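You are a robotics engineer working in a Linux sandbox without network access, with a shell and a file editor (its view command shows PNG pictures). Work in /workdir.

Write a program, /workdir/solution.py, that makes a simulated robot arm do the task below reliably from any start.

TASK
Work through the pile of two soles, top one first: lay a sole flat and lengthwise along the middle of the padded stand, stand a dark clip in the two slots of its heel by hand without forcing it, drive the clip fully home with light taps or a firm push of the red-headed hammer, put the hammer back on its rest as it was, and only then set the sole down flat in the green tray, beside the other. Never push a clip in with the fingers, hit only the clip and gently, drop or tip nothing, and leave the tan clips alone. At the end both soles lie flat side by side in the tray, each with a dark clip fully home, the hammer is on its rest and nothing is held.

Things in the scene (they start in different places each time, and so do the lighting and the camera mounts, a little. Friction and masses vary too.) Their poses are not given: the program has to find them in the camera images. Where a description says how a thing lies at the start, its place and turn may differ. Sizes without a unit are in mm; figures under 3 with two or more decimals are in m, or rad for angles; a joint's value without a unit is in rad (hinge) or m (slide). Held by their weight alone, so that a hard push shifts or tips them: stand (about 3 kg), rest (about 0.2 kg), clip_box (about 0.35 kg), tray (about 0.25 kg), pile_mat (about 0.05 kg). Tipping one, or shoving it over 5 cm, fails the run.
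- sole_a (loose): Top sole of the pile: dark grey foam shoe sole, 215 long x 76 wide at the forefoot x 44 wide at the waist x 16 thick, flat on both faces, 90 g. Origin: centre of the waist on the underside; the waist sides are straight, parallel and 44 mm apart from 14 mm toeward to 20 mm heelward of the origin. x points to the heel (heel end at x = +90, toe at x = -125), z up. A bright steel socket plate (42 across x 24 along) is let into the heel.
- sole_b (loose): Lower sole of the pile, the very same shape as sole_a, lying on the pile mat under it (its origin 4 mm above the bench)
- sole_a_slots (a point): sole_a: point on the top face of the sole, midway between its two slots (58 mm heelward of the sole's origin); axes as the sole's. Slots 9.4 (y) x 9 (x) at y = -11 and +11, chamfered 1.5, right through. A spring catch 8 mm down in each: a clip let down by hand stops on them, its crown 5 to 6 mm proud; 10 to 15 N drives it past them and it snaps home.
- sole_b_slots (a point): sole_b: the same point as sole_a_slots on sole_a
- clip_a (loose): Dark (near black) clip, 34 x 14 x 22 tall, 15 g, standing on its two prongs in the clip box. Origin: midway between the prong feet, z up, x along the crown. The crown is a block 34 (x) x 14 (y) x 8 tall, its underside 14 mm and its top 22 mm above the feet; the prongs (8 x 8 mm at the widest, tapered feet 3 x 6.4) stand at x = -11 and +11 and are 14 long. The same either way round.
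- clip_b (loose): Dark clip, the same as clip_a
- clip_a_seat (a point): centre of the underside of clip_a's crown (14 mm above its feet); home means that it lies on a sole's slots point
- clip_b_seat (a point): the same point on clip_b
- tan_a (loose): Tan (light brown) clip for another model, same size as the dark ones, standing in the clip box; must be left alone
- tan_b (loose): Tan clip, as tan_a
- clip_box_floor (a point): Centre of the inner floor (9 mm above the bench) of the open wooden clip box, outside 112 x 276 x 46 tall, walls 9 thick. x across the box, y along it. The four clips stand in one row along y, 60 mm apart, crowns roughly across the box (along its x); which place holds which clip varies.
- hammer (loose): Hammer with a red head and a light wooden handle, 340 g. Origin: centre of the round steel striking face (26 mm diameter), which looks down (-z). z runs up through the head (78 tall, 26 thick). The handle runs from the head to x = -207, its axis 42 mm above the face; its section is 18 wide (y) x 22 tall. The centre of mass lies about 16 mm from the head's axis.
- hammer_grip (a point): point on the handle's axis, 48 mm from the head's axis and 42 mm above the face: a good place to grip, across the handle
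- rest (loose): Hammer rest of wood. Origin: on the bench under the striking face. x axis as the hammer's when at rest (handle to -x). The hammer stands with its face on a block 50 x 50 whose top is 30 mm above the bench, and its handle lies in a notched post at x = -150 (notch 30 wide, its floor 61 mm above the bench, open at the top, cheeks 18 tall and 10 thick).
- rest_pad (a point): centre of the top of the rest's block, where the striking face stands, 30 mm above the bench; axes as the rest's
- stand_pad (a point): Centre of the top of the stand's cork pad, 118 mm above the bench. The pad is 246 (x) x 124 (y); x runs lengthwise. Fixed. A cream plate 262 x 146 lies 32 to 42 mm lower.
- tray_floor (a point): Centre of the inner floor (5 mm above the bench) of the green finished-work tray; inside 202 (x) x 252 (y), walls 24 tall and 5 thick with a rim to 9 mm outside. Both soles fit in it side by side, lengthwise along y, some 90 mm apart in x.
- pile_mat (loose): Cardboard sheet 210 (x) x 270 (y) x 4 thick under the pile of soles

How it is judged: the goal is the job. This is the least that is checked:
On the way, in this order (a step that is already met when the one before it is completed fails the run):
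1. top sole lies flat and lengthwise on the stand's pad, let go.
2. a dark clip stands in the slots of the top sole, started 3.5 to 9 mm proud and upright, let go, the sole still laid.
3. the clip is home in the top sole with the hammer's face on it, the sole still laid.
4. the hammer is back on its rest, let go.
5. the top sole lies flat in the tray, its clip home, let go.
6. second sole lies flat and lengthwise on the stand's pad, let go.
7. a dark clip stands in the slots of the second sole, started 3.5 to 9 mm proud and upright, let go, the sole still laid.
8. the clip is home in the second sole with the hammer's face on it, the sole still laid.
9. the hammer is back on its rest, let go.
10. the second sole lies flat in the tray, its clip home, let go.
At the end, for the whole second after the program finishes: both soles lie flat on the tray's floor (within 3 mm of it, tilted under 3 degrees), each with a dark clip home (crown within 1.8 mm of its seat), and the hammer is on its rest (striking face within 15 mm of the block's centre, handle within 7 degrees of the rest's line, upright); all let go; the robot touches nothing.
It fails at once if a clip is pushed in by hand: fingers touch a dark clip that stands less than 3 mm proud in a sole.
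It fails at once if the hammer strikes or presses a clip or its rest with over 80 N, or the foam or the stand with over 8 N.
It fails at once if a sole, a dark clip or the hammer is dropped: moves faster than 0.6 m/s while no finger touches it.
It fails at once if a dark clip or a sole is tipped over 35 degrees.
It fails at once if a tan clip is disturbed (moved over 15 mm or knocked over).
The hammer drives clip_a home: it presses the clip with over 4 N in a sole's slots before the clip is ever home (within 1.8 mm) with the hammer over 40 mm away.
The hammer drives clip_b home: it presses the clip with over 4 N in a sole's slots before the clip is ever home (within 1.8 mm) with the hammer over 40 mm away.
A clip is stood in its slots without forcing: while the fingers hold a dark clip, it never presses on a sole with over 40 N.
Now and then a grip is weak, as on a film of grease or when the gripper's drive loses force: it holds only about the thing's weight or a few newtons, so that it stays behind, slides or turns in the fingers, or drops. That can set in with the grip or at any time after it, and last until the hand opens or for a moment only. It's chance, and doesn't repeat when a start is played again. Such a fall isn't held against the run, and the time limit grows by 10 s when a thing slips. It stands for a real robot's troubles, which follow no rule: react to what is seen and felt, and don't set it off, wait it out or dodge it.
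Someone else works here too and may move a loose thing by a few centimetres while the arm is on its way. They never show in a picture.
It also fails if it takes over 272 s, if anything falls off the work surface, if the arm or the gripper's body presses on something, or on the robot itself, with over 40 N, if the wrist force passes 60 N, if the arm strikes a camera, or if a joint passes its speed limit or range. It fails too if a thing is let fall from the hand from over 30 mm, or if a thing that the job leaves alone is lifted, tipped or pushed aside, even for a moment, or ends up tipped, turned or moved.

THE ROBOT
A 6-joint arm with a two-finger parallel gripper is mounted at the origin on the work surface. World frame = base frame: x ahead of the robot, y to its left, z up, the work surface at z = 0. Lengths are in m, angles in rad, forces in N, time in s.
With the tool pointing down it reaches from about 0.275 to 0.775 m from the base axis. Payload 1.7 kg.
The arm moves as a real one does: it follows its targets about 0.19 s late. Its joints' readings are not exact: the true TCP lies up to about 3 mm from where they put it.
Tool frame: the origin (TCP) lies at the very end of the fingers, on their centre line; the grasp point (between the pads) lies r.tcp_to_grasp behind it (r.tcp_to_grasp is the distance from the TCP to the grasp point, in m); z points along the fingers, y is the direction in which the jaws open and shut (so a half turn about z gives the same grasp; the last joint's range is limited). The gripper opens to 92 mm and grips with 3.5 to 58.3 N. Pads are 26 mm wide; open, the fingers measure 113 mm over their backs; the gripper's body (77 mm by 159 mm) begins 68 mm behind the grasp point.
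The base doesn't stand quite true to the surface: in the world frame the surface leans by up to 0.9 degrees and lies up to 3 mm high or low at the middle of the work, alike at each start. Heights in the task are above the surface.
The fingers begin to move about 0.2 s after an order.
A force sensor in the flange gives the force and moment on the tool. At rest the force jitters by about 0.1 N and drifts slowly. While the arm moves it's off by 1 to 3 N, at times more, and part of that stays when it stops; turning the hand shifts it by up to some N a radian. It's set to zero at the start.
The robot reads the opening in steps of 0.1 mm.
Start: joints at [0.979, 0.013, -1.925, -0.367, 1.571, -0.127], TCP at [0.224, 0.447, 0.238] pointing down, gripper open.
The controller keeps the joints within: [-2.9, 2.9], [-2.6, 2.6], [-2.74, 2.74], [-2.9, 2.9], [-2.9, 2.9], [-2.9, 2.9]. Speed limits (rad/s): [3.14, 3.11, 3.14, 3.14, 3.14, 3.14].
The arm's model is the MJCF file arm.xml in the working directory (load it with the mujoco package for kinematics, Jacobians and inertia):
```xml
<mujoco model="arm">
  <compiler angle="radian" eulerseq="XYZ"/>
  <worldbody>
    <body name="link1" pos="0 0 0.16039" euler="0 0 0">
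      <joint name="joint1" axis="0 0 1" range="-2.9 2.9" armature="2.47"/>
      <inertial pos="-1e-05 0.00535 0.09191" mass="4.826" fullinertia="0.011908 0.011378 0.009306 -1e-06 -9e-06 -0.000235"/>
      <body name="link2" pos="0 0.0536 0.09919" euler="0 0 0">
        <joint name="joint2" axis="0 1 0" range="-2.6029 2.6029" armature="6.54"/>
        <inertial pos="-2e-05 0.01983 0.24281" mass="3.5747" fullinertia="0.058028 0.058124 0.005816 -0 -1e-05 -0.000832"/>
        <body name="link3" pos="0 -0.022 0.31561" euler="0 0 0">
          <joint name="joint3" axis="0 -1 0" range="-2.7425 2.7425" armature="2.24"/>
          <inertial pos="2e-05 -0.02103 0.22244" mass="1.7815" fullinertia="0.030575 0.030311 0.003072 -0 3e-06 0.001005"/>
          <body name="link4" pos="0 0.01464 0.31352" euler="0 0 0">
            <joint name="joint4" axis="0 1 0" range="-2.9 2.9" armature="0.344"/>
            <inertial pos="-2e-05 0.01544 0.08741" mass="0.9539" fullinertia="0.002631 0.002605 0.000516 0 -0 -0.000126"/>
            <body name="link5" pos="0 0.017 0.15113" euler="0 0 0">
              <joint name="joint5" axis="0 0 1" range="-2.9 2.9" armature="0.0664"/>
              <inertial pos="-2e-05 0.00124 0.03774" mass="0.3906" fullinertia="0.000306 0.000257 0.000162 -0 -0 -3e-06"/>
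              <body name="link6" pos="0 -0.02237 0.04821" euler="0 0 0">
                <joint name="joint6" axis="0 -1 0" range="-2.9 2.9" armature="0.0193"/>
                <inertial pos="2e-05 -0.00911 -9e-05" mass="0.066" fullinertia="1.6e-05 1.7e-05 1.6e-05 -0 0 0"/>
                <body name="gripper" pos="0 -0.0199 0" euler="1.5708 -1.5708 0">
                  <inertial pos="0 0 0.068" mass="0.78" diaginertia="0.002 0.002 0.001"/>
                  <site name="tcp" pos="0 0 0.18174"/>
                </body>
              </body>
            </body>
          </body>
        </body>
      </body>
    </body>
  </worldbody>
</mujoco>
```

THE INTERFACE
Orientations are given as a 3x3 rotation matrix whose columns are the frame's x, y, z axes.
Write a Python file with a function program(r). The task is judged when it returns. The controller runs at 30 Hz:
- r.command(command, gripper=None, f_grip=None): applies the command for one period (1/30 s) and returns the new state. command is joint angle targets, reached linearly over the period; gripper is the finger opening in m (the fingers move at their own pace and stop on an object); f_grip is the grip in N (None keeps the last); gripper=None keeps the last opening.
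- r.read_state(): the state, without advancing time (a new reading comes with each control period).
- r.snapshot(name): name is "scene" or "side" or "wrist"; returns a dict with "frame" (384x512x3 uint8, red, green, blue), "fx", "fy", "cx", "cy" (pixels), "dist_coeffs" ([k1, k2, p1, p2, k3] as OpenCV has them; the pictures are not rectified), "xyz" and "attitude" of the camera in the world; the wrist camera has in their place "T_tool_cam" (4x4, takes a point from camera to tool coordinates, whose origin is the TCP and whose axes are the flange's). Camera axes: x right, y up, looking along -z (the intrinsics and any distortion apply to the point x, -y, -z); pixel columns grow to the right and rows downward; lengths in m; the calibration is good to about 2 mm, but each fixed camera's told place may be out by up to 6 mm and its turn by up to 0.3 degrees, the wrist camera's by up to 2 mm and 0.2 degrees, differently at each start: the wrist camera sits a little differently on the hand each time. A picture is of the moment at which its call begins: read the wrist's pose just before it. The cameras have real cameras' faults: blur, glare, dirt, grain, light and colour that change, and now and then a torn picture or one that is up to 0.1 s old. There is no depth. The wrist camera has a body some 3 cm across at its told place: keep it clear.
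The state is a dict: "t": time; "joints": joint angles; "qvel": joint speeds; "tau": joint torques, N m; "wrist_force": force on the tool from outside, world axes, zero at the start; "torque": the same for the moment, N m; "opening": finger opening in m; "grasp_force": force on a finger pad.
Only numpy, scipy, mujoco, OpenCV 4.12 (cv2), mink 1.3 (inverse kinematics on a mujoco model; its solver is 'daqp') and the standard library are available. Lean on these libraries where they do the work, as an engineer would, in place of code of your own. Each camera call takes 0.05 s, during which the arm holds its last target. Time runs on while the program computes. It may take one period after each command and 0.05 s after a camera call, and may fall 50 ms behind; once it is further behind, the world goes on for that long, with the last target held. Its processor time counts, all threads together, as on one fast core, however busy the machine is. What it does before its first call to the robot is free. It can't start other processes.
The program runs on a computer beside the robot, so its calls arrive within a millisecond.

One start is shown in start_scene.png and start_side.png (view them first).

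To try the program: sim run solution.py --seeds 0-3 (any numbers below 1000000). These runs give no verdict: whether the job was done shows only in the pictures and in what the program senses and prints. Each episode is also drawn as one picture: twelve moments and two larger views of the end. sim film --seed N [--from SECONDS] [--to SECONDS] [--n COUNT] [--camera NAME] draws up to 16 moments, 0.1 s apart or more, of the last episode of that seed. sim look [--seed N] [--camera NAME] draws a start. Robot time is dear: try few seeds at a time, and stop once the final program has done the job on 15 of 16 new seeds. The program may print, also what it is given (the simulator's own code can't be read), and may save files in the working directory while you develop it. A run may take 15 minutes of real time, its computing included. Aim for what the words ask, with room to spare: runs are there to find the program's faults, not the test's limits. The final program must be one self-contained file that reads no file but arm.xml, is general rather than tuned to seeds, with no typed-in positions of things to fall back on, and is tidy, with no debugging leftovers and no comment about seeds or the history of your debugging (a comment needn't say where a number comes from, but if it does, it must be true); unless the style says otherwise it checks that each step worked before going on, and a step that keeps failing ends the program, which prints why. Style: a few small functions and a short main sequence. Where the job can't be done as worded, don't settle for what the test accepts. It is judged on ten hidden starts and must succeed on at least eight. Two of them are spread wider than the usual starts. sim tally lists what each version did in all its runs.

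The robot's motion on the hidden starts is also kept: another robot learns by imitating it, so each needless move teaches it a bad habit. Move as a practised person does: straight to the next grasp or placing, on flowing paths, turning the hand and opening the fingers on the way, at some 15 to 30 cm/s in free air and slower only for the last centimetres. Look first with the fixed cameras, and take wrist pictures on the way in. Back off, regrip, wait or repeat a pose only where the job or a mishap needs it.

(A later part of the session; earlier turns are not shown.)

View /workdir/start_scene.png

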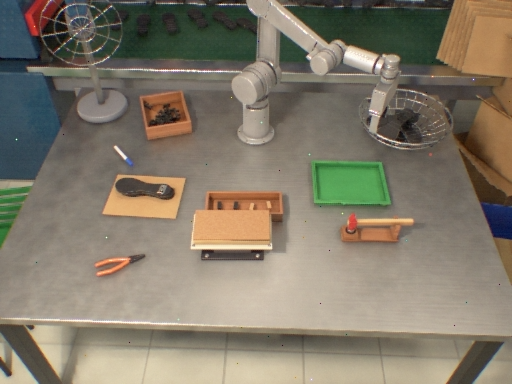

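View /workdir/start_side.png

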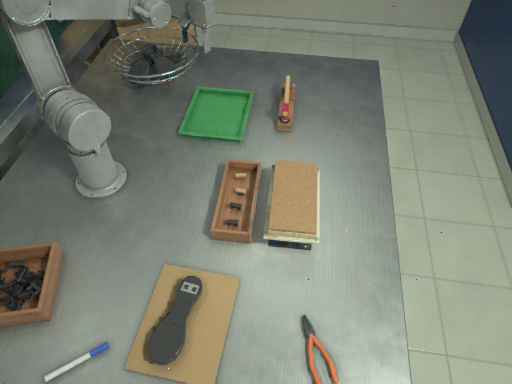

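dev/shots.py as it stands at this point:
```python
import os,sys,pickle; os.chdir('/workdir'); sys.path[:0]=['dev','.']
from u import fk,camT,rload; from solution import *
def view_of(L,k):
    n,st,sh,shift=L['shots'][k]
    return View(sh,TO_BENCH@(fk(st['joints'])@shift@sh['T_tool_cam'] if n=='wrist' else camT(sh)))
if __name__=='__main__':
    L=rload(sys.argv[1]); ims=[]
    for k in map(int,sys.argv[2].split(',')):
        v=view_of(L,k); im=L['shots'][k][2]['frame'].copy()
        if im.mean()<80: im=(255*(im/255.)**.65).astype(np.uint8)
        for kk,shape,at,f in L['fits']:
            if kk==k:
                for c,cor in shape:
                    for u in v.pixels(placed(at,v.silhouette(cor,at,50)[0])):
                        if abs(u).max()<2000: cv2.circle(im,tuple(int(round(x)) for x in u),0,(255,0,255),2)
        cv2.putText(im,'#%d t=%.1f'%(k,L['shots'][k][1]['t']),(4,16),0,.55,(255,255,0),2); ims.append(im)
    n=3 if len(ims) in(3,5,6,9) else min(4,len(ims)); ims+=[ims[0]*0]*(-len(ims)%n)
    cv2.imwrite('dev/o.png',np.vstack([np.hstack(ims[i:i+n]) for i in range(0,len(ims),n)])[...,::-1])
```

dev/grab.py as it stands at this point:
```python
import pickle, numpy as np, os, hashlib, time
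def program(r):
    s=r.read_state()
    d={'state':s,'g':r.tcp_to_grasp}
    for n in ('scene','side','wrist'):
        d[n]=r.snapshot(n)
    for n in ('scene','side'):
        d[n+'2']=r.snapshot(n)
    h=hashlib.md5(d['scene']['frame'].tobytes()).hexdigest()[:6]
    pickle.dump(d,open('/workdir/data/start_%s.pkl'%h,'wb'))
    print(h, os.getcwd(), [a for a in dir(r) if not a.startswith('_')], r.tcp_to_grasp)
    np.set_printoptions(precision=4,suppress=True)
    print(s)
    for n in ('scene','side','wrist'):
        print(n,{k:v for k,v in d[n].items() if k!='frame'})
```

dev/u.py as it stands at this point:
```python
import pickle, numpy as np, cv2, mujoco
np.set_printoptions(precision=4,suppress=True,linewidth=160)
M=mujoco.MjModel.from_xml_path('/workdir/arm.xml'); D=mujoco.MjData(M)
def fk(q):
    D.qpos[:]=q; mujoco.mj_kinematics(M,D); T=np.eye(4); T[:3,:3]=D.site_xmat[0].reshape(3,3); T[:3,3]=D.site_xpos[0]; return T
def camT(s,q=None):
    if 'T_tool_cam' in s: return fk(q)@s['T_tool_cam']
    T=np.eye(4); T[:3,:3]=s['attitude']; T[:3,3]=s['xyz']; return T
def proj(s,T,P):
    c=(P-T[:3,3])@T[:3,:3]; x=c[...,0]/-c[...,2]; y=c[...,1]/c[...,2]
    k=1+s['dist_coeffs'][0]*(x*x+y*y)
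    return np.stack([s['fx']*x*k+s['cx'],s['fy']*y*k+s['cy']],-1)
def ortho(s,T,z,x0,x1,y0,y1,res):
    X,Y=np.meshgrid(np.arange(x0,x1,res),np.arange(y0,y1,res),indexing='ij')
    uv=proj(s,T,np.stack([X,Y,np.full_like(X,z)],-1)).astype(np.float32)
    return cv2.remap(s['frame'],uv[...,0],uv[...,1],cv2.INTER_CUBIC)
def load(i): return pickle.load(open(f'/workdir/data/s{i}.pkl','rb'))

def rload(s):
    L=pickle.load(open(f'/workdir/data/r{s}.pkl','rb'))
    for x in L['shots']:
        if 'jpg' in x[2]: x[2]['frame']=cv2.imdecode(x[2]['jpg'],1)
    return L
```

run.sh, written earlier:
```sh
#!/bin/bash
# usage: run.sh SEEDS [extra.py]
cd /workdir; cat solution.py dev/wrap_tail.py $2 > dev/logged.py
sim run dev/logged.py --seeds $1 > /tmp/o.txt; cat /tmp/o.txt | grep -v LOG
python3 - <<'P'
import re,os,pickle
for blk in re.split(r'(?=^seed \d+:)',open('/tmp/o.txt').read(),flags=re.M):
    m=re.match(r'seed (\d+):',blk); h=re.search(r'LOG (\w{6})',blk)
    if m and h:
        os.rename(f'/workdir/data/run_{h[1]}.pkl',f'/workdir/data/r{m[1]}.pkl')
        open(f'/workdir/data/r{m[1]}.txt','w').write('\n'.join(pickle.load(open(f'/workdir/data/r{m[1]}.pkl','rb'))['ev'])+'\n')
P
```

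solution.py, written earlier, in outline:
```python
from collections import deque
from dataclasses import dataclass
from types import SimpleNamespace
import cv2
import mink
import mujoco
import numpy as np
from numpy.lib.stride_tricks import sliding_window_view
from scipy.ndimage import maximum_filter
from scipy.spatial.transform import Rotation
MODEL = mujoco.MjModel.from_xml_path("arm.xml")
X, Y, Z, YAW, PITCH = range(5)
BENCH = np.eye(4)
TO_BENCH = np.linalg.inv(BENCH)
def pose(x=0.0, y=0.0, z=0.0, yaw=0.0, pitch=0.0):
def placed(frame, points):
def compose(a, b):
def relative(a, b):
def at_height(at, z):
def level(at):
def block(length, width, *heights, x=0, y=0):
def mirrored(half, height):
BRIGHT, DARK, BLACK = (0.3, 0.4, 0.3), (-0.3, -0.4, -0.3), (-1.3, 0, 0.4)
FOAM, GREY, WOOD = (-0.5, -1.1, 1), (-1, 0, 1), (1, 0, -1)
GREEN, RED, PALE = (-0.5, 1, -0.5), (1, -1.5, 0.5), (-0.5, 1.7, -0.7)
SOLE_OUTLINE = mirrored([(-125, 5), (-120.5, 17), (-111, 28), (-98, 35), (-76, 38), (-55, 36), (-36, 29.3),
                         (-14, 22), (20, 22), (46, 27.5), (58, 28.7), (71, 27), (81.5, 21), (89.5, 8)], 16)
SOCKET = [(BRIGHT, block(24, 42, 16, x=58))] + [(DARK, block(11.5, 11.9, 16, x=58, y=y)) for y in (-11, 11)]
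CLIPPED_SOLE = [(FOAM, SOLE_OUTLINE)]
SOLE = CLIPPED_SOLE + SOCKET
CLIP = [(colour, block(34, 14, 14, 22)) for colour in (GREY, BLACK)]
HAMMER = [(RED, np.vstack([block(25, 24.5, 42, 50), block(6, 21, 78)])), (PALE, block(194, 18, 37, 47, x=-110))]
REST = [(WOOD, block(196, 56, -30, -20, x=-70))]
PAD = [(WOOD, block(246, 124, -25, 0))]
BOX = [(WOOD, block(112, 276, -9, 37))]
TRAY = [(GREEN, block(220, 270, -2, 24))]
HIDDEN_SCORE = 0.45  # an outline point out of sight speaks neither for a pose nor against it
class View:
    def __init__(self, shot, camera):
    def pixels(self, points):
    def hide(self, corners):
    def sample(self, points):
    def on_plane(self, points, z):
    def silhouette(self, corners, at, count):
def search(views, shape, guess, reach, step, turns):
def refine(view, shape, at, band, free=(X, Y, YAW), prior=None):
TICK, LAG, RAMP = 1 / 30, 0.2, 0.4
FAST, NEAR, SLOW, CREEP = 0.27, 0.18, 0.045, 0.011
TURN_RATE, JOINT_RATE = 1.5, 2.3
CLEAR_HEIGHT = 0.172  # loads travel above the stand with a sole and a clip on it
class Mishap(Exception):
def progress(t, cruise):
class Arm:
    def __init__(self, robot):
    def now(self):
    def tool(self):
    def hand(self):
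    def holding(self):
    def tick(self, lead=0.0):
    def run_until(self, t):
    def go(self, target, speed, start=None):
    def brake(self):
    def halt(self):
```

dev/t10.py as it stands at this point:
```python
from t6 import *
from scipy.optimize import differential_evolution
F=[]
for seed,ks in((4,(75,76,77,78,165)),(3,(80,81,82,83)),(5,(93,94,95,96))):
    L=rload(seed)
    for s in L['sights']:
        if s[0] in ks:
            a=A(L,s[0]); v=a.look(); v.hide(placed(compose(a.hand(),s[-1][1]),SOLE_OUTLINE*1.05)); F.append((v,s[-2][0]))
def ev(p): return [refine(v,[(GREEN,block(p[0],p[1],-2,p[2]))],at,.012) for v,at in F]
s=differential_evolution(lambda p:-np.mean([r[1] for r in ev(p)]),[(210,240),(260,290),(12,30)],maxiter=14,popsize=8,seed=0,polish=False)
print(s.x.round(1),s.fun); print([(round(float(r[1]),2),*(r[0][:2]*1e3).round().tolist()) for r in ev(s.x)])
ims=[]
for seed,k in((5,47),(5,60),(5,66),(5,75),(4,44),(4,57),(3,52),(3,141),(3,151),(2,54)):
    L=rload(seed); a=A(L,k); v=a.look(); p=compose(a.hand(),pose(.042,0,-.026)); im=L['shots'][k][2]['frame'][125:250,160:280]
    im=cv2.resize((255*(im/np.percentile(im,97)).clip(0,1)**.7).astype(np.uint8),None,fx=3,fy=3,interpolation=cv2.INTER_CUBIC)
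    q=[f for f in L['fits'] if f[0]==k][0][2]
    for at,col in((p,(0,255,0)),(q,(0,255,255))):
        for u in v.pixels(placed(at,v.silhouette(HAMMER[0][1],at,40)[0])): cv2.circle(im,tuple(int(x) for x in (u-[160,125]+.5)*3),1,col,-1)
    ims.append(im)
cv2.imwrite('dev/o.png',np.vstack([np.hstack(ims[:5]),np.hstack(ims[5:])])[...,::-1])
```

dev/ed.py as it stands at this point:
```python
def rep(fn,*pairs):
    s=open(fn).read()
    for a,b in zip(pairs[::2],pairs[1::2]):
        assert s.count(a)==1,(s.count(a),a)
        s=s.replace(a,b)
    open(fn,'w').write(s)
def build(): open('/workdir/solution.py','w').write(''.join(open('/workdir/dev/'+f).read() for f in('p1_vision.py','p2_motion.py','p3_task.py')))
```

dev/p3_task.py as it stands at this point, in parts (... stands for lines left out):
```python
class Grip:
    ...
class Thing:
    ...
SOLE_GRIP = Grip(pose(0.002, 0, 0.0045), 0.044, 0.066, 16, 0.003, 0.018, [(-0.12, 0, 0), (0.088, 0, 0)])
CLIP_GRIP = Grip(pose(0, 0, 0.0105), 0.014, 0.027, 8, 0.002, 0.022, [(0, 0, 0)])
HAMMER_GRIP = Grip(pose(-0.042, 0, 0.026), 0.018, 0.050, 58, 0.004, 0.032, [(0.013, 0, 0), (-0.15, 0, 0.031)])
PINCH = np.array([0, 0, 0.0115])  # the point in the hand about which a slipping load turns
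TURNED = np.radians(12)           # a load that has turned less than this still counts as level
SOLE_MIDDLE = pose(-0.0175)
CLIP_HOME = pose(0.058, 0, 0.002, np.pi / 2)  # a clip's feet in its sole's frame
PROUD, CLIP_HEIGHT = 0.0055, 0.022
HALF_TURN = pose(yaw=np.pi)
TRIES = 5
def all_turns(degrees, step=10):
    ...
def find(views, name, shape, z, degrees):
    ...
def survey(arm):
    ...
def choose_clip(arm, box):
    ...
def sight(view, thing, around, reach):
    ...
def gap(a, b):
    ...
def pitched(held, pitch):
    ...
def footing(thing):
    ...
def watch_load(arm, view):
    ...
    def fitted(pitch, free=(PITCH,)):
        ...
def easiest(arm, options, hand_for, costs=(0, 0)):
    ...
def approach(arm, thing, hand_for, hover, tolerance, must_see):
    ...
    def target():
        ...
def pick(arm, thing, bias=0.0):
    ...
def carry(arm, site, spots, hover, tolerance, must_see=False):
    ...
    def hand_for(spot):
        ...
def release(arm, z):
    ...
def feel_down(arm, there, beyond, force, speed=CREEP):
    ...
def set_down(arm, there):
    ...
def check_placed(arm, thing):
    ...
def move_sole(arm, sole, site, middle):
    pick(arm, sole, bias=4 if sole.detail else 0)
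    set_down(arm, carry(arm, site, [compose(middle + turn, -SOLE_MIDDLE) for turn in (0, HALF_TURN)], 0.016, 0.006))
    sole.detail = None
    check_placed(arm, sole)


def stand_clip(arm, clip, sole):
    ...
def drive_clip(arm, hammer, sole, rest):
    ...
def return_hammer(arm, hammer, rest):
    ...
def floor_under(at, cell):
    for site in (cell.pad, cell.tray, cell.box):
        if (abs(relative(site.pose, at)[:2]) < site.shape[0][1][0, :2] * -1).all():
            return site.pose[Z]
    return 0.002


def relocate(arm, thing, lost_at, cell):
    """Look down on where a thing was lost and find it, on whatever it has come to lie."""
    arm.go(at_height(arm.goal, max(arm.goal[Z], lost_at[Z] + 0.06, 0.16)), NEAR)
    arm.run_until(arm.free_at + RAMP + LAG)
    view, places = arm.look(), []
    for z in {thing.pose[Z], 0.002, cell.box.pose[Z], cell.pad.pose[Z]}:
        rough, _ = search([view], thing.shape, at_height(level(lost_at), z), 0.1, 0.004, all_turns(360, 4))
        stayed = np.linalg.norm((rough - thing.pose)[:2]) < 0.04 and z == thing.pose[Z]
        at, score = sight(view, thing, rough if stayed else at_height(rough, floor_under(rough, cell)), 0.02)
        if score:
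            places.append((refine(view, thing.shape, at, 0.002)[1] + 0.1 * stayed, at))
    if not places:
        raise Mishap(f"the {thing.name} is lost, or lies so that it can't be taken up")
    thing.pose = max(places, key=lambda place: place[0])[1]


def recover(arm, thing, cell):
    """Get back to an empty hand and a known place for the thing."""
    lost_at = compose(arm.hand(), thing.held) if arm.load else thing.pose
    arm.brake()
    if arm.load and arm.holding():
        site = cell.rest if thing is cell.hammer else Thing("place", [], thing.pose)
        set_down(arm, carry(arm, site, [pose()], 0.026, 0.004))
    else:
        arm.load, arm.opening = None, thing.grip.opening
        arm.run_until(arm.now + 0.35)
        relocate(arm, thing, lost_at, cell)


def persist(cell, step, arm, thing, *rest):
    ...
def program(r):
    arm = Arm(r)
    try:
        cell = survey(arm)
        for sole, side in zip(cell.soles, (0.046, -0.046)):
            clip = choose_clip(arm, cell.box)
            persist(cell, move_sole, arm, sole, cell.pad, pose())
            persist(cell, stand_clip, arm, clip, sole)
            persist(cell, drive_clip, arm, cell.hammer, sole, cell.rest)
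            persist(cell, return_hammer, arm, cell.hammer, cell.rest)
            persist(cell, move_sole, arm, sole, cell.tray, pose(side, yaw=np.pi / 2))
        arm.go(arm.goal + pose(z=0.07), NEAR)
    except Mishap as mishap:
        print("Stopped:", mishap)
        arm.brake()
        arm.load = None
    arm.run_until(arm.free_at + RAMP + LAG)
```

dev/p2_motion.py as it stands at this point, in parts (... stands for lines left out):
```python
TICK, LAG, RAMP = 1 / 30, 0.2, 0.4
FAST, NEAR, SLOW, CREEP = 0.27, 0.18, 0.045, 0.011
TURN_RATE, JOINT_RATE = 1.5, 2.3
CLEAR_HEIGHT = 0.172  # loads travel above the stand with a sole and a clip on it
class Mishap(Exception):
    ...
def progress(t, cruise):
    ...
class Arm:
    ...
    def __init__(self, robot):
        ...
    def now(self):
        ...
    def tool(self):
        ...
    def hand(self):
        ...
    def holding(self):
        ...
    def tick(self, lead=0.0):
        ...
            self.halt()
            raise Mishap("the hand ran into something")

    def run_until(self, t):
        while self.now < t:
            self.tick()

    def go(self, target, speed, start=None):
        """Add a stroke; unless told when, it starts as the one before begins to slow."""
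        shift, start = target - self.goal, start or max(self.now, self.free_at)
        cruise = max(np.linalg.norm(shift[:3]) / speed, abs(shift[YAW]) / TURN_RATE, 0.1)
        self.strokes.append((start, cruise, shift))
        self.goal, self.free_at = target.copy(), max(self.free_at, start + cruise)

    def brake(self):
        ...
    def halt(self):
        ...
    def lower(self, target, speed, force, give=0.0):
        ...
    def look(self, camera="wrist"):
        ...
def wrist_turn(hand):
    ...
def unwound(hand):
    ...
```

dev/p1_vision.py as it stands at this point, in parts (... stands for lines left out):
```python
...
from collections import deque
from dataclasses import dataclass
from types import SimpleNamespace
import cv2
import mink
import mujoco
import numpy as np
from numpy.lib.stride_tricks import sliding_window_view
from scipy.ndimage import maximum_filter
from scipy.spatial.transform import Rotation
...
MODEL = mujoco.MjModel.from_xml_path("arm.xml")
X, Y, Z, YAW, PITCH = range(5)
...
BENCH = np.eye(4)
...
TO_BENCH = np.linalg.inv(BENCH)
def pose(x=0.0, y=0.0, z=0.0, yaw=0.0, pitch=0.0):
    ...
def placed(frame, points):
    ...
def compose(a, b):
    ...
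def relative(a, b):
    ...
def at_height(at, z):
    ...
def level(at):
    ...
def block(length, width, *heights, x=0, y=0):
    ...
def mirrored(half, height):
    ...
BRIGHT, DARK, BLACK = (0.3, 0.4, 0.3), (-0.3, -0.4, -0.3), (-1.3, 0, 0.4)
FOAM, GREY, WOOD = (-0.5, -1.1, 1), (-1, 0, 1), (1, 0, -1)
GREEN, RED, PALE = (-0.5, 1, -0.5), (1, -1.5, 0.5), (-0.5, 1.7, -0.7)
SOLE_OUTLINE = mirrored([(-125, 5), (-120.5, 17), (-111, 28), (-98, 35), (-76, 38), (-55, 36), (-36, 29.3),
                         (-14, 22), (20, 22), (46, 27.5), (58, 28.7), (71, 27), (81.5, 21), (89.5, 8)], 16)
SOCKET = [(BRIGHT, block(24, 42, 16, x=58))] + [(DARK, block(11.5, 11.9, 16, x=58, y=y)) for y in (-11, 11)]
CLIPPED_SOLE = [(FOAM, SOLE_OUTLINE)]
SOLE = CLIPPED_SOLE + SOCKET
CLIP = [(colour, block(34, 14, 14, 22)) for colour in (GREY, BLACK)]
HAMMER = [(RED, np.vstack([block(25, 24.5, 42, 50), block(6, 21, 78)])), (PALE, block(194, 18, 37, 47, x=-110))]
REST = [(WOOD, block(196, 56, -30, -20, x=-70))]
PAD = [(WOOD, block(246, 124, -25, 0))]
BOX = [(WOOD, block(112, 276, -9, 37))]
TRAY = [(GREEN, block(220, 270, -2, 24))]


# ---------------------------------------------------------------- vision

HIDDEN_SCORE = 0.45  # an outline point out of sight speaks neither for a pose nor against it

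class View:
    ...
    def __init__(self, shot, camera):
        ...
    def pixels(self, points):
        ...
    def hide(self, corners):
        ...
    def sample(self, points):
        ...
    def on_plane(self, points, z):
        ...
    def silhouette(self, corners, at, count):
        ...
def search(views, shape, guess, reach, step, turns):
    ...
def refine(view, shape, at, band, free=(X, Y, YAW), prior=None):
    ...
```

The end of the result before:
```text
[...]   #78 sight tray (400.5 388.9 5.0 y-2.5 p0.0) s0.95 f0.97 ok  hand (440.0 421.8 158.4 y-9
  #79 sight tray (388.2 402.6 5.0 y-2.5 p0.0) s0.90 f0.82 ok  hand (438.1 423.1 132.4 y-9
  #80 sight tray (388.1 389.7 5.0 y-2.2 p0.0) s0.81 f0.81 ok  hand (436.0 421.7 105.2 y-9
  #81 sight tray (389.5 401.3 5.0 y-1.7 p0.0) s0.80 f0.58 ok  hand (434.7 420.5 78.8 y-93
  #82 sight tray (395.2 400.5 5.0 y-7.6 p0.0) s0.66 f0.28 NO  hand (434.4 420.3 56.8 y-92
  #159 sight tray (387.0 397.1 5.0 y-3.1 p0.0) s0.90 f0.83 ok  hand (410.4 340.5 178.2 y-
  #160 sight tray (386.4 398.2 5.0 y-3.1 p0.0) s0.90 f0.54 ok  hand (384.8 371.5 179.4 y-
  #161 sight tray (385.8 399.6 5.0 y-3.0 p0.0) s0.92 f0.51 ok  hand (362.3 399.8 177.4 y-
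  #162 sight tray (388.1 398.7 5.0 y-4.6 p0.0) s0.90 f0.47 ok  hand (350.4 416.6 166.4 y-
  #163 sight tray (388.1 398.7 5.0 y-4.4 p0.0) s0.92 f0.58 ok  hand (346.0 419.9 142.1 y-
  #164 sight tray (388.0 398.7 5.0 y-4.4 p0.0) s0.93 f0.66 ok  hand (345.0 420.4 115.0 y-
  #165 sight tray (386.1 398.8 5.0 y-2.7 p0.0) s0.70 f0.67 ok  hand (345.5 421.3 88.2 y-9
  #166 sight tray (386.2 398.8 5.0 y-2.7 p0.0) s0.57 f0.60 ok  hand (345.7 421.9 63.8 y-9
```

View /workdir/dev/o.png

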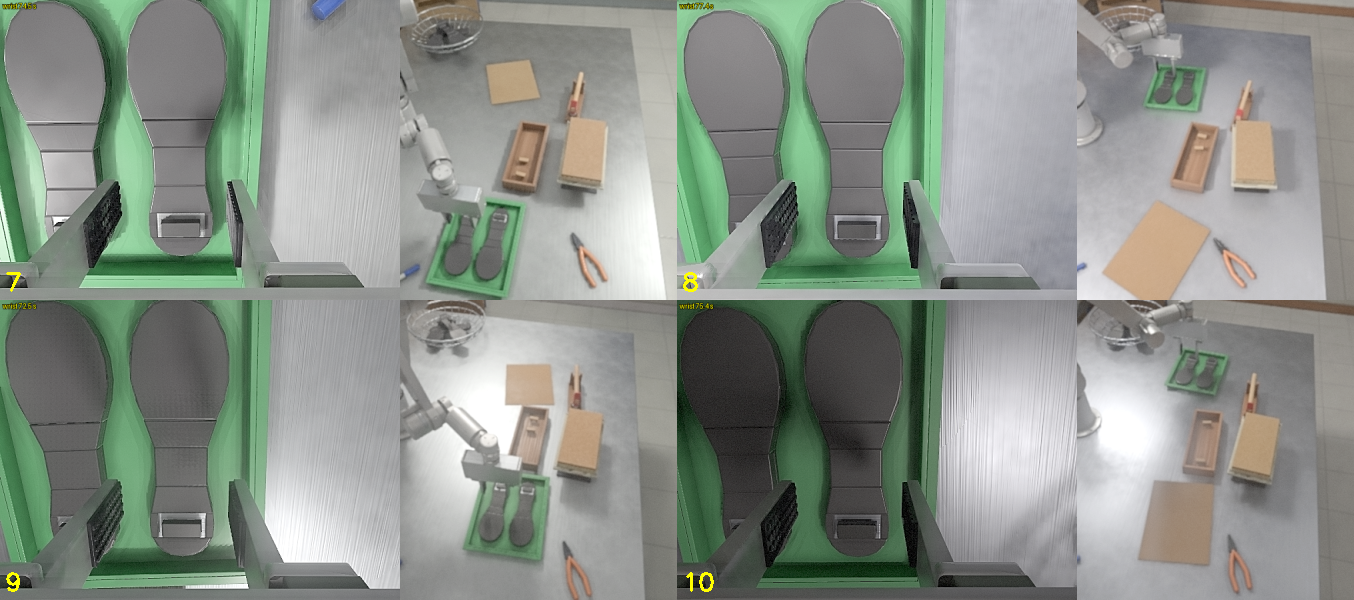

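```bash
cd /workdir/dev && sed -i 's/^for seed,ks in((4,(75,76,77,78,165)).*/for seed,ks in((8,(79,80,81,82,83,162)),(10,(76,77,79)),(3,(80,81,82,83)),(5,(93,94,95,96))):/; /^ims=\[\]/,$d; s/block(p\[0\],p\[1\],-2,p\[2\])/block(p[0],p[1],-2,24)/; s/,(12,30)\]/]/; s/at,.012)/at,.007)/; s/maxiter=14/maxiter=6/' t10.py && python3 t10.py
cat > faultA.py <<'E'

_F = dict(n=0, load=None, t=0)
def fault(arm, g, f):
    if arm.load is not _F['load']:
        _F['load'] = arm.load
        if arm.load: _F['n'] += 1; _F['t'] = arm.now; _F[arm.load.name] = _F.get(arm.load.name, 0) + 1
    if not arm.load: return g, f
    dt, key = arm.now - _F['t'], (arm.load.name, _F[arm.load.name]); h = arm.hand()
    if key == ('hammer', 1) and .9 < dt < 1.15: return g, 3.5
    if key == ('hammer', 3) and 4.6 < dt < 5.3: return g, 3.5
    if key == ('clip', 1) and 1.0 < dt < 1.04: return .0146, f
    if key == ('second sole', 1) and dt > 1.05 and dt < 1.6: return .06, f
    return g, f
E
cd ..; dev/run.sh 11 dev/faultA.py; python3 dev/brief.py 11 | cut -c1-230
```

```text
seed 11: ran (72.18 s, 1.15 s of it while the program computed)
  peaks (forces smoothed over 0.04 s; joint_speed as a share of its limit): {'wrist_N': 43.43, 'joint_speed': 0.6}
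  printed:
    the top sole slipped out of the fingers; trying again
    the hammer has turned in the fingers; trying again
    the second sole slipped out of the fingers; trying again
    the hand ran into something; trying again
    the hand ran into something; trying again
    the hand ran into something; trying again
    Stopped: the hand ran into something
seed 11 drawn, picture: /workdir/pics/film_38_11.png
1 run
== seed 11
0.25 pick top sole #4-9 ++++++ s0.81 f0.96 dev 1 1 0 0 1
5.40 carry pad
5.57 WEAK top sole gf 9.0 | held 2.0,-4.5,p0.0 fmin 0.82 sh -0.9
5.82 MISHAP the top sole slipped out of the fingers
5.82 recover top sole
6.18 relocate top sole #11-11 ++++ s0.83 f0.96 dev 8 1 0
6.92 pick top sole #12-30 +++++++++++++++++++ s0.84 f0.95 dev 4 4 4 3 3 3 2 2 2 1 1 1 0 0 1 0 0 1
11.24 carry pad #37-40 ++++ s0.93 f0.61 dev 3 1 1 | held -2.0,-4.5,p0.0 fmin 0.81 sh -1.2 || z 122.1/117.5 T F4.8 || chk #41 f0.93 moved 0.8
15.61 pick clip #42-50 .++++++++ s0.93 f0.83 dev 2 1 1 1 1 1 0
19.44 carry top sole
20.68 WEAK clip gf 0.0 #51-54 ++++ s0.80 f0.74 dev 1 2 1
21.71 WEAK clip gf 6.0
22.74 WEAK clip gf 6.0 || z 133.8/133.0 T F4.4
23.88 pick hammer #55-68 ++++++++++++++ s0.86 f0.64 dev 5 6 4 4 3 4 3 3 2 1 1 1 0
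27.54 carry top sole #69-74 ...... | held 42.0,-26.0,p0.0 fmin 0.51 sh -1.2
28.51 WEAK hammer gf 3.5 #75-77 +++ s0.94 f0.75 dev 4 2 | held 42.0,-26.0,p0.0>26.2,-38.4,p20.6>17.0,-42.2,p30.7 fmin 0.51 sh -1.2
28.88 MISHAP the hammer has turned in the fingers
28.88 recover hammer
28.88 carry rest #78-86 ...++++++ s0.87 f0.72 dev 7 1 1 0 0 | held 17.0,-42.2,p30.7 fmin 0.47 sh -1.2 || z 86.6/51.0 T F5.4 || z 63.9/63.8 F F0.3
33.64 pick hammer #87-92 ++++++ s0.88 f0.64 dev 3 3 1 0 0
36.17 carry top sole #93-100 ......++ s0.94 f0.77 dev 5 | held 42.0,-26.0,p0.0 fmin 0.53 sh -1.2 || z 167.7/164.5 T F21.4
39.44 pick hammer
39.44 carry rest #101-110 ....++++++ s0.94 f0.87 dev 4 2 1 0 0 | held 42.0,-26.0,p0.0 fmin 0.60 sh -1.2 || z 56.3/51.0 T F7.4 || chk #111 f0.51 moved 0.9
43.01 pick top sole #112-114 +++ s0.96 f0.85 dev 1 1
45.91 carry tray #120-127 ++++++++ s0.58 f0.49 dev 6 7 16 5 4 4 4 | held 2.0,-4.5,p0.0 fmin 0.64 sh -1.4 || z 10.3/4.5 T F5.4 || chk #128 f0.72 moved 0.9
50.59 pick second sole #131-138 ++++++++ s0.85 f0.92 dev 1 0 0 0 0 0 0
56.31 carry pad | held 2.0,-4.5,p0.0 fmin 0.77 sh -1.4
57.59 WEAK second sole gf 0.0 | held 2.0,-4.5,p0.0 fmin 0.14 sh -1.4
58.31 MISHAP the second sole slipped out of the fingers
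58.31 recover second sole
58.67 relocate second sole #145-145 +.++ s0.72 f0.53 dev 1 1
59.61 pick second sole #146-155 ++++++++++ s0.64 f0.60 dev 3 3 6 2 2 1 1 0 1
61.45 MISHAP the hand ran into something
61.45 recover second sole
61.82 relocate second sole #156-156 +.+ s0.63 f0.58 dev 0
63.08 pick second sole #157-163 +++++++ s0.68 f0.58 dev 1 0 1 0 1 0
64.34 MISHAP the hand ran into something
64.34 recover second sole
64.71 relocate second sole #164-164 +.+ s0.67 f0.57 dev 0
65.97 pick second sole #165-171 +++++++ s0.69 f0.61 dev 1 2 0 0 1 1
67.25 MISHAP the hand ran into something
67.25 recover second sole
67.62 relocate second sole #172-172 +.+ s0.66 f0.58 dev 0
68.88 pick second sole #173-179 +++++++ s0.70 f0.58 dev 3 2 1 2 2 0
70.15 MISHAP the hand ran into something
Traceback (most recent call last):
  File "/workdir/dev/t10.py", line 8, in <module>
    a=A(L,s[0]); v=a.look(); v.hide(placed(compose(a.hand(),s[-1][1]),SOLE_OUTLINE*1.05)); F.append((v,s[-2][0]))
                   ~~~~~~^^
  File "/workdir/solution.py", line 312, in look
    if self.strokes:
       ^^^^^^^^^^^^
AttributeError: 'A' object has no attribute 'strokes'
```

```bash
cd /workdir && sed -i 's/s.load=None/s.load=None; s.strokes=[]/' dev/t6.py; (cd dev; python3 t10.py); grep -E "#(1[1-9]|2[0-9]|30|5[5-9]|6[0-8]) sight" data/r11.txt | cut -c1-105 | awk 'NR%2'; python3 dev/shots.py 11 11,20,77,86,87,145,155,156,60
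```

View /workdir/dev/o.png

```text
[218.2 273. ] -0.8583323339412885
[(0.86, 310.0, 304.0), (0.83, 310.0, 305.0), (0.87, 310.0, 307.0), (0.86, 310.0, 309.0), (0.79, 310.0, 309.0), (0.78, 309.0, 304.0), (0.83, 387.0, 399.0), (0.82, 387.0, 400.0), (0.81, 387.0, 402.0), (0.9, 465.0, -330.0), (0.91, 465.0, -331.0), (0.91, 465.0, -332.0), (0.91, 465.0, -327.0), (0.87, 441.0, -418.0), (0.87, 441.0, -419.0), (0.87, 441.0, -419.0), (0.89, 441.0, -415.0)]
  6.92    #11 sight top sole (472.4 -298.6 20.0 y111.8 p0.0) s0.80 f0.97 ok  hand (472.9 -297.2 159.9 y-6
  6.92    #11 sight top sole (470.6 -290.7 2.0 y112.3 p0.0) s0.82 f0.97 ok  hand (472.9 -297.2 159.9 y-68
  7.29    #12 sight top sole (471.2 -299.0 20.0 y110.7 p0.0) s0.85 f0.97 ok  hand (472.6 -297.0 159.7 y-6
  7.59    #14 sight top sole (471.3 -299.5 20.0 y110.8 p0.0) s0.85 f0.97 ok  hand (472.7 -297.0 159.9 y-4
  7.89    #16 sight top sole (471.4 -300.2 20.0 y111.1 p0.0) s0.86 f0.96 ok  hand (472.3 -298.0 160.9 y-1
  8.19    #18 sight top sole (471.7 -300.9 20.0 y111.3 p0.0) s0.87 f0.98 ok  hand (472.0 -298.5 161.0 y7.
  8.49    #20 sight top sole (471.9 -301.7 20.0 y111.2 p0.0) s0.86 f0.98 ok  hand (471.8 -298.9 161.0 y33
  8.79    #22 sight top sole (472.9 -301.9 20.0 y111.4 p0.0) s0.85 f0.98 ok  hand (471.5 -299.3 161.0 y59
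  9.09    #24 sight top sole (473.6 -301.9 20.0 y111.5 p0.0) s0.84 f0.95 ok  hand (471.8 -299.9 161.7 y85
  9.39    #26 sight top sole (474.3 -301.7 20.0 y111.5 p0.0) s0.82 f0.97 ok  hand (473.9 -301.7 157.7 y10
  9.69    #28 sight top sole (474.2 -301.8 20.0 y111.3 p0.0) s0.83 f0.98 ok  hand (474.2 -302.2 111.6 y11
  9.99    #30 sight top sole (473.8 -302.1 20.0 y110.9 p0.0) s0.84 f0.95 ok  hand (473.8 -302.1 68.0 y111
 24.16    #56 sight hammer (642.3 214.5 30.0 y269.4 p0.0) s0.80 f0.43 ok  hand (641.4 113.4 133.8 y8.0 p0
 24.46    #58 sight hammer (641.7 216.5 30.0 y268.9 p0.0) s0.82 f0.44 ok  hand (641.4 118.7 162.1 y3.9 p0
 24.76    #60 sight hammer (640.3 217.0 30.0 y269.0 p0.0) s0.80 f0.41 ok  hand (642.4 149.9 175.0 y-17.5 
 25.06    #62 sight hammer (641.4 221.1 30.0 y268.8 p0.0) s0.87 f0.55 ok  hand (642.3 188.5 174.6 y-43.4 
 25.36    #64 sight hammer (642.9 220.6 30.0 y269.9 p0.0) s0.89 f0.71 ok  hand (641.8 227.8 174.7 y-69.2 
 25.66    #66 sight hammer (643.4 220.2 30.0 y269.2 p0.0) s0.88 f0.68 ok  hand (641.8 259.7 161.2 y-87.4 
 25.96    #68 sight hammer (643.8 219.8 30.0 y269.1 p0.0) s0.86 f0.64 ok  hand (643.4 263.5 118.7 y-90.0
```

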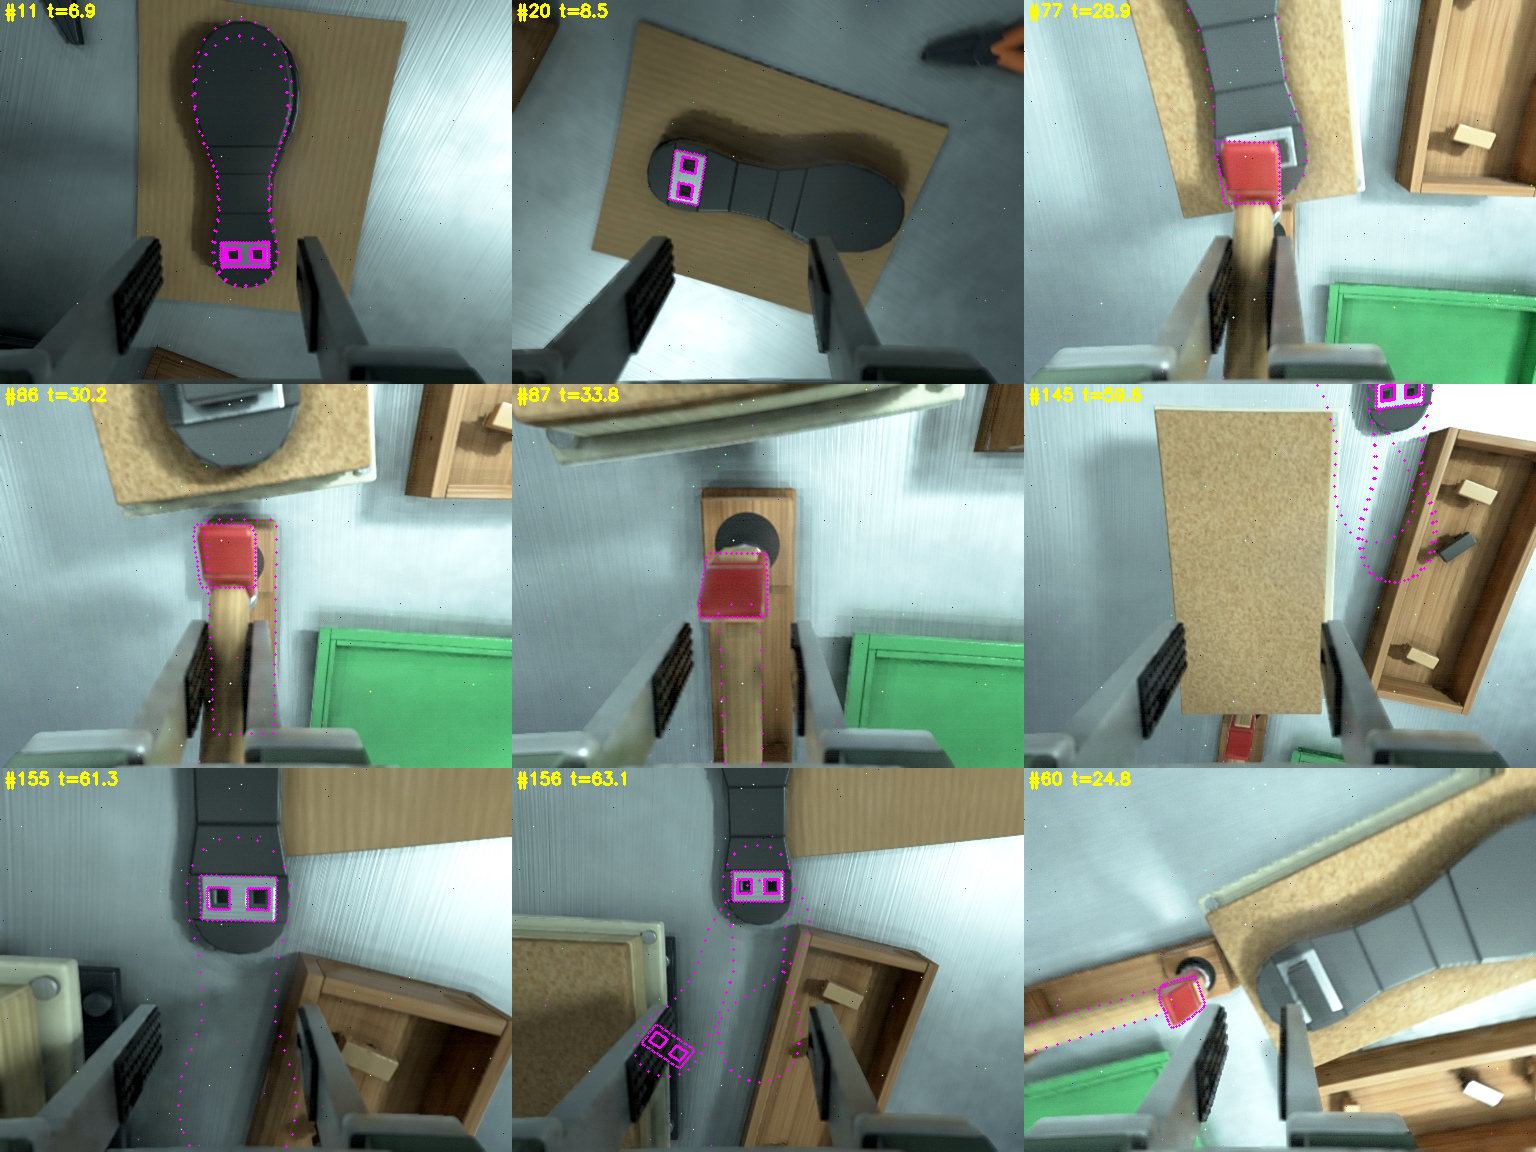

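```bash
cd /workdir/dev && python3 - <<'E'
from ed import *
s=open('p3_task.py').read()
a=s.index("def relocate("); b=s.index("def recover(")
s=s[:a]+'''def relocate(arm, thing, lost_at, cell):
    """Look down on where a thing was lost and find it, on whatever it has come to lie."""
    def near_old_place(at):
        return np.linalg.norm((at - thing.pose)[:2]) < 0.04

    height = max(arm.goal[Z], 0.17) if near_old_place(lost_at) else 0.23
    arm.go(at_height(arm.goal, height), NEAR)
    arm.go(np.r_[lost_at[:2], height, arm.goal[3:]], NEAR)
    arm.settle()
    view, best, place = arm.look(), 0.4, None
    for z in {thing.pose[Z], floor_under(lost_at, cell), 0.002, cell.pad.pose[Z]}:
        rough, _ = search([view], thing.shape[:2], at_height(level(lost_at), z), 0.12, 0.004, all_turns(360, 4))
        stayed = near_old_place(rough) and z == thing.pose[Z]
        at, score = sight(view, thing, rough if stayed else at_height(rough, floor_under(rough, cell)), 0.02)
        merit = refine(view, thing.shape[:1], at, 0.002)[1] + 0.15 * stayed
        if score and merit > best:
            best, place = merit, at
    if place is None:
        raise Mishap(f"the {thing.name} is lost, or lies so that it can't be taken up")
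    thing.pose = place


'''+s[b:]
open('p3_task.py','w').write(s)
rep('p3_task.py',"    pick(arm, sole, bias=4 if sole.detail else 0)\n","    pick(arm, sole)\n",
"    arm.run_until(arm.free_at + RAMP + LAG)\n","    arm.settle()\n")
rep('p2_motion.py',"    def go(self,","    def settle(self):\n        self.run_until(self.free_at + RAMP + LAG)\n\n    def go(self,")
rep('p1_vision.py',"block(220, 270, -2, 24)","block(220, 272, -2, 24)")
build()
E
cd ..; sim run dev/grab.py --seeds 100-129 > /tmp/o.txt; python3 - <<'E'
import re,os
t=open('/tmp/o.txt').read()
for s,h in re.findall(r'seed (\d+):.*?printed:\s+(\w{6})',t,re.S): os.rename(f'/workdir/data/start_{h}.pkl',f'/workdir/data/s{s}.pkl')
E
cat > dev/t12.py <<'E'
import os,time,pickle,sys; os.chdir('/workdir'); sys.path[:0]=['dev','.']
from u import load,camT; from solution import *; import solution as S
class A:
    def __init__(s,d): s.d=d
    def look(s,c): return View(s.d[c],TO_BENCH@camT(s.d[c]))
f=S.search; log=[]
def ff(v,sh,*a):
    o=f(v,sh,*a); log.append(o[1]); return o
S.search=ff; ims=[]; PS=[]; SC=[]
for i in range(100,130):
    d=load(i); log.clear(); c=survey(A(d)); cl=choose_clip(A(d),c.box); r=np.sort(np.array(log[6:10])+log[11:15])[::-1]
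    SC.append(log[:5]+[r[0],r[1]-r[2]]); T=[c.soles[0],c.hammer,c.pad,c.tray,c.box,cl]; PS.append([t.pose for t in T])
    v=A(d).look('side'); im=(255*(d['side']['frame']/255.)**.7).astype(np.uint8)
    for t in T:
        for _,cor in t.shape[:2]: cv2.polylines(im,[np.round(v.pixels(placed(t.pose,v.silhouette(cor,t.pose,60)[0]))).astype(np.int32)],True,(0,255,255),1)
    im=im[50:,130:380].copy(); cv2.putText(im,str(i),(3,15),0,.5,(255,255,0),2); ims.append(im)
print('min scores sole ham pad tray box clip margin',np.min(SC,0).round(2),np.argmin(SC,0)+100)
PS=np.array(PS); print('box-pad dx min',(PS[:,2,0]-PS[:,4,0]).min().round(3),'r min/max',np.hypot(PS[...,0],PS[...,1]).min(0).round(2),np.hypot(PS[...,0],PS[...,1]).max(0).round(2)); print(np.degrees(PS[:,:3,3]).min(0).round(),np.degrees(PS[:,:3,3]).max(0).round())
ims+=[ims[0]*0]*2
cv2.imwrite('dev/o.png',np.vstack([np.hstack(ims[k*8:k*8+8]) for k in range(4)])[...,::-1])
E
OMP_NUM_THREADS=1 OPENBLAS_NUM_THREADS=1 python3 dev/t12.py
```

View /workdir/dev/o.png

```text
min scores sole ham pad tray box clip margin [0.47 0.46 0.56 0.66 0.62 1.17 0.27] [128 103 110 109 113 113 106]
box-pad dx min 0.168 r min/max [0.43 0.55 0.61 0.46 0.43 0.43] [0.65 0.7  0.72 0.69 0.54 0.57]
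[ 66. 264.  82.] [279. 278.  97.]
```

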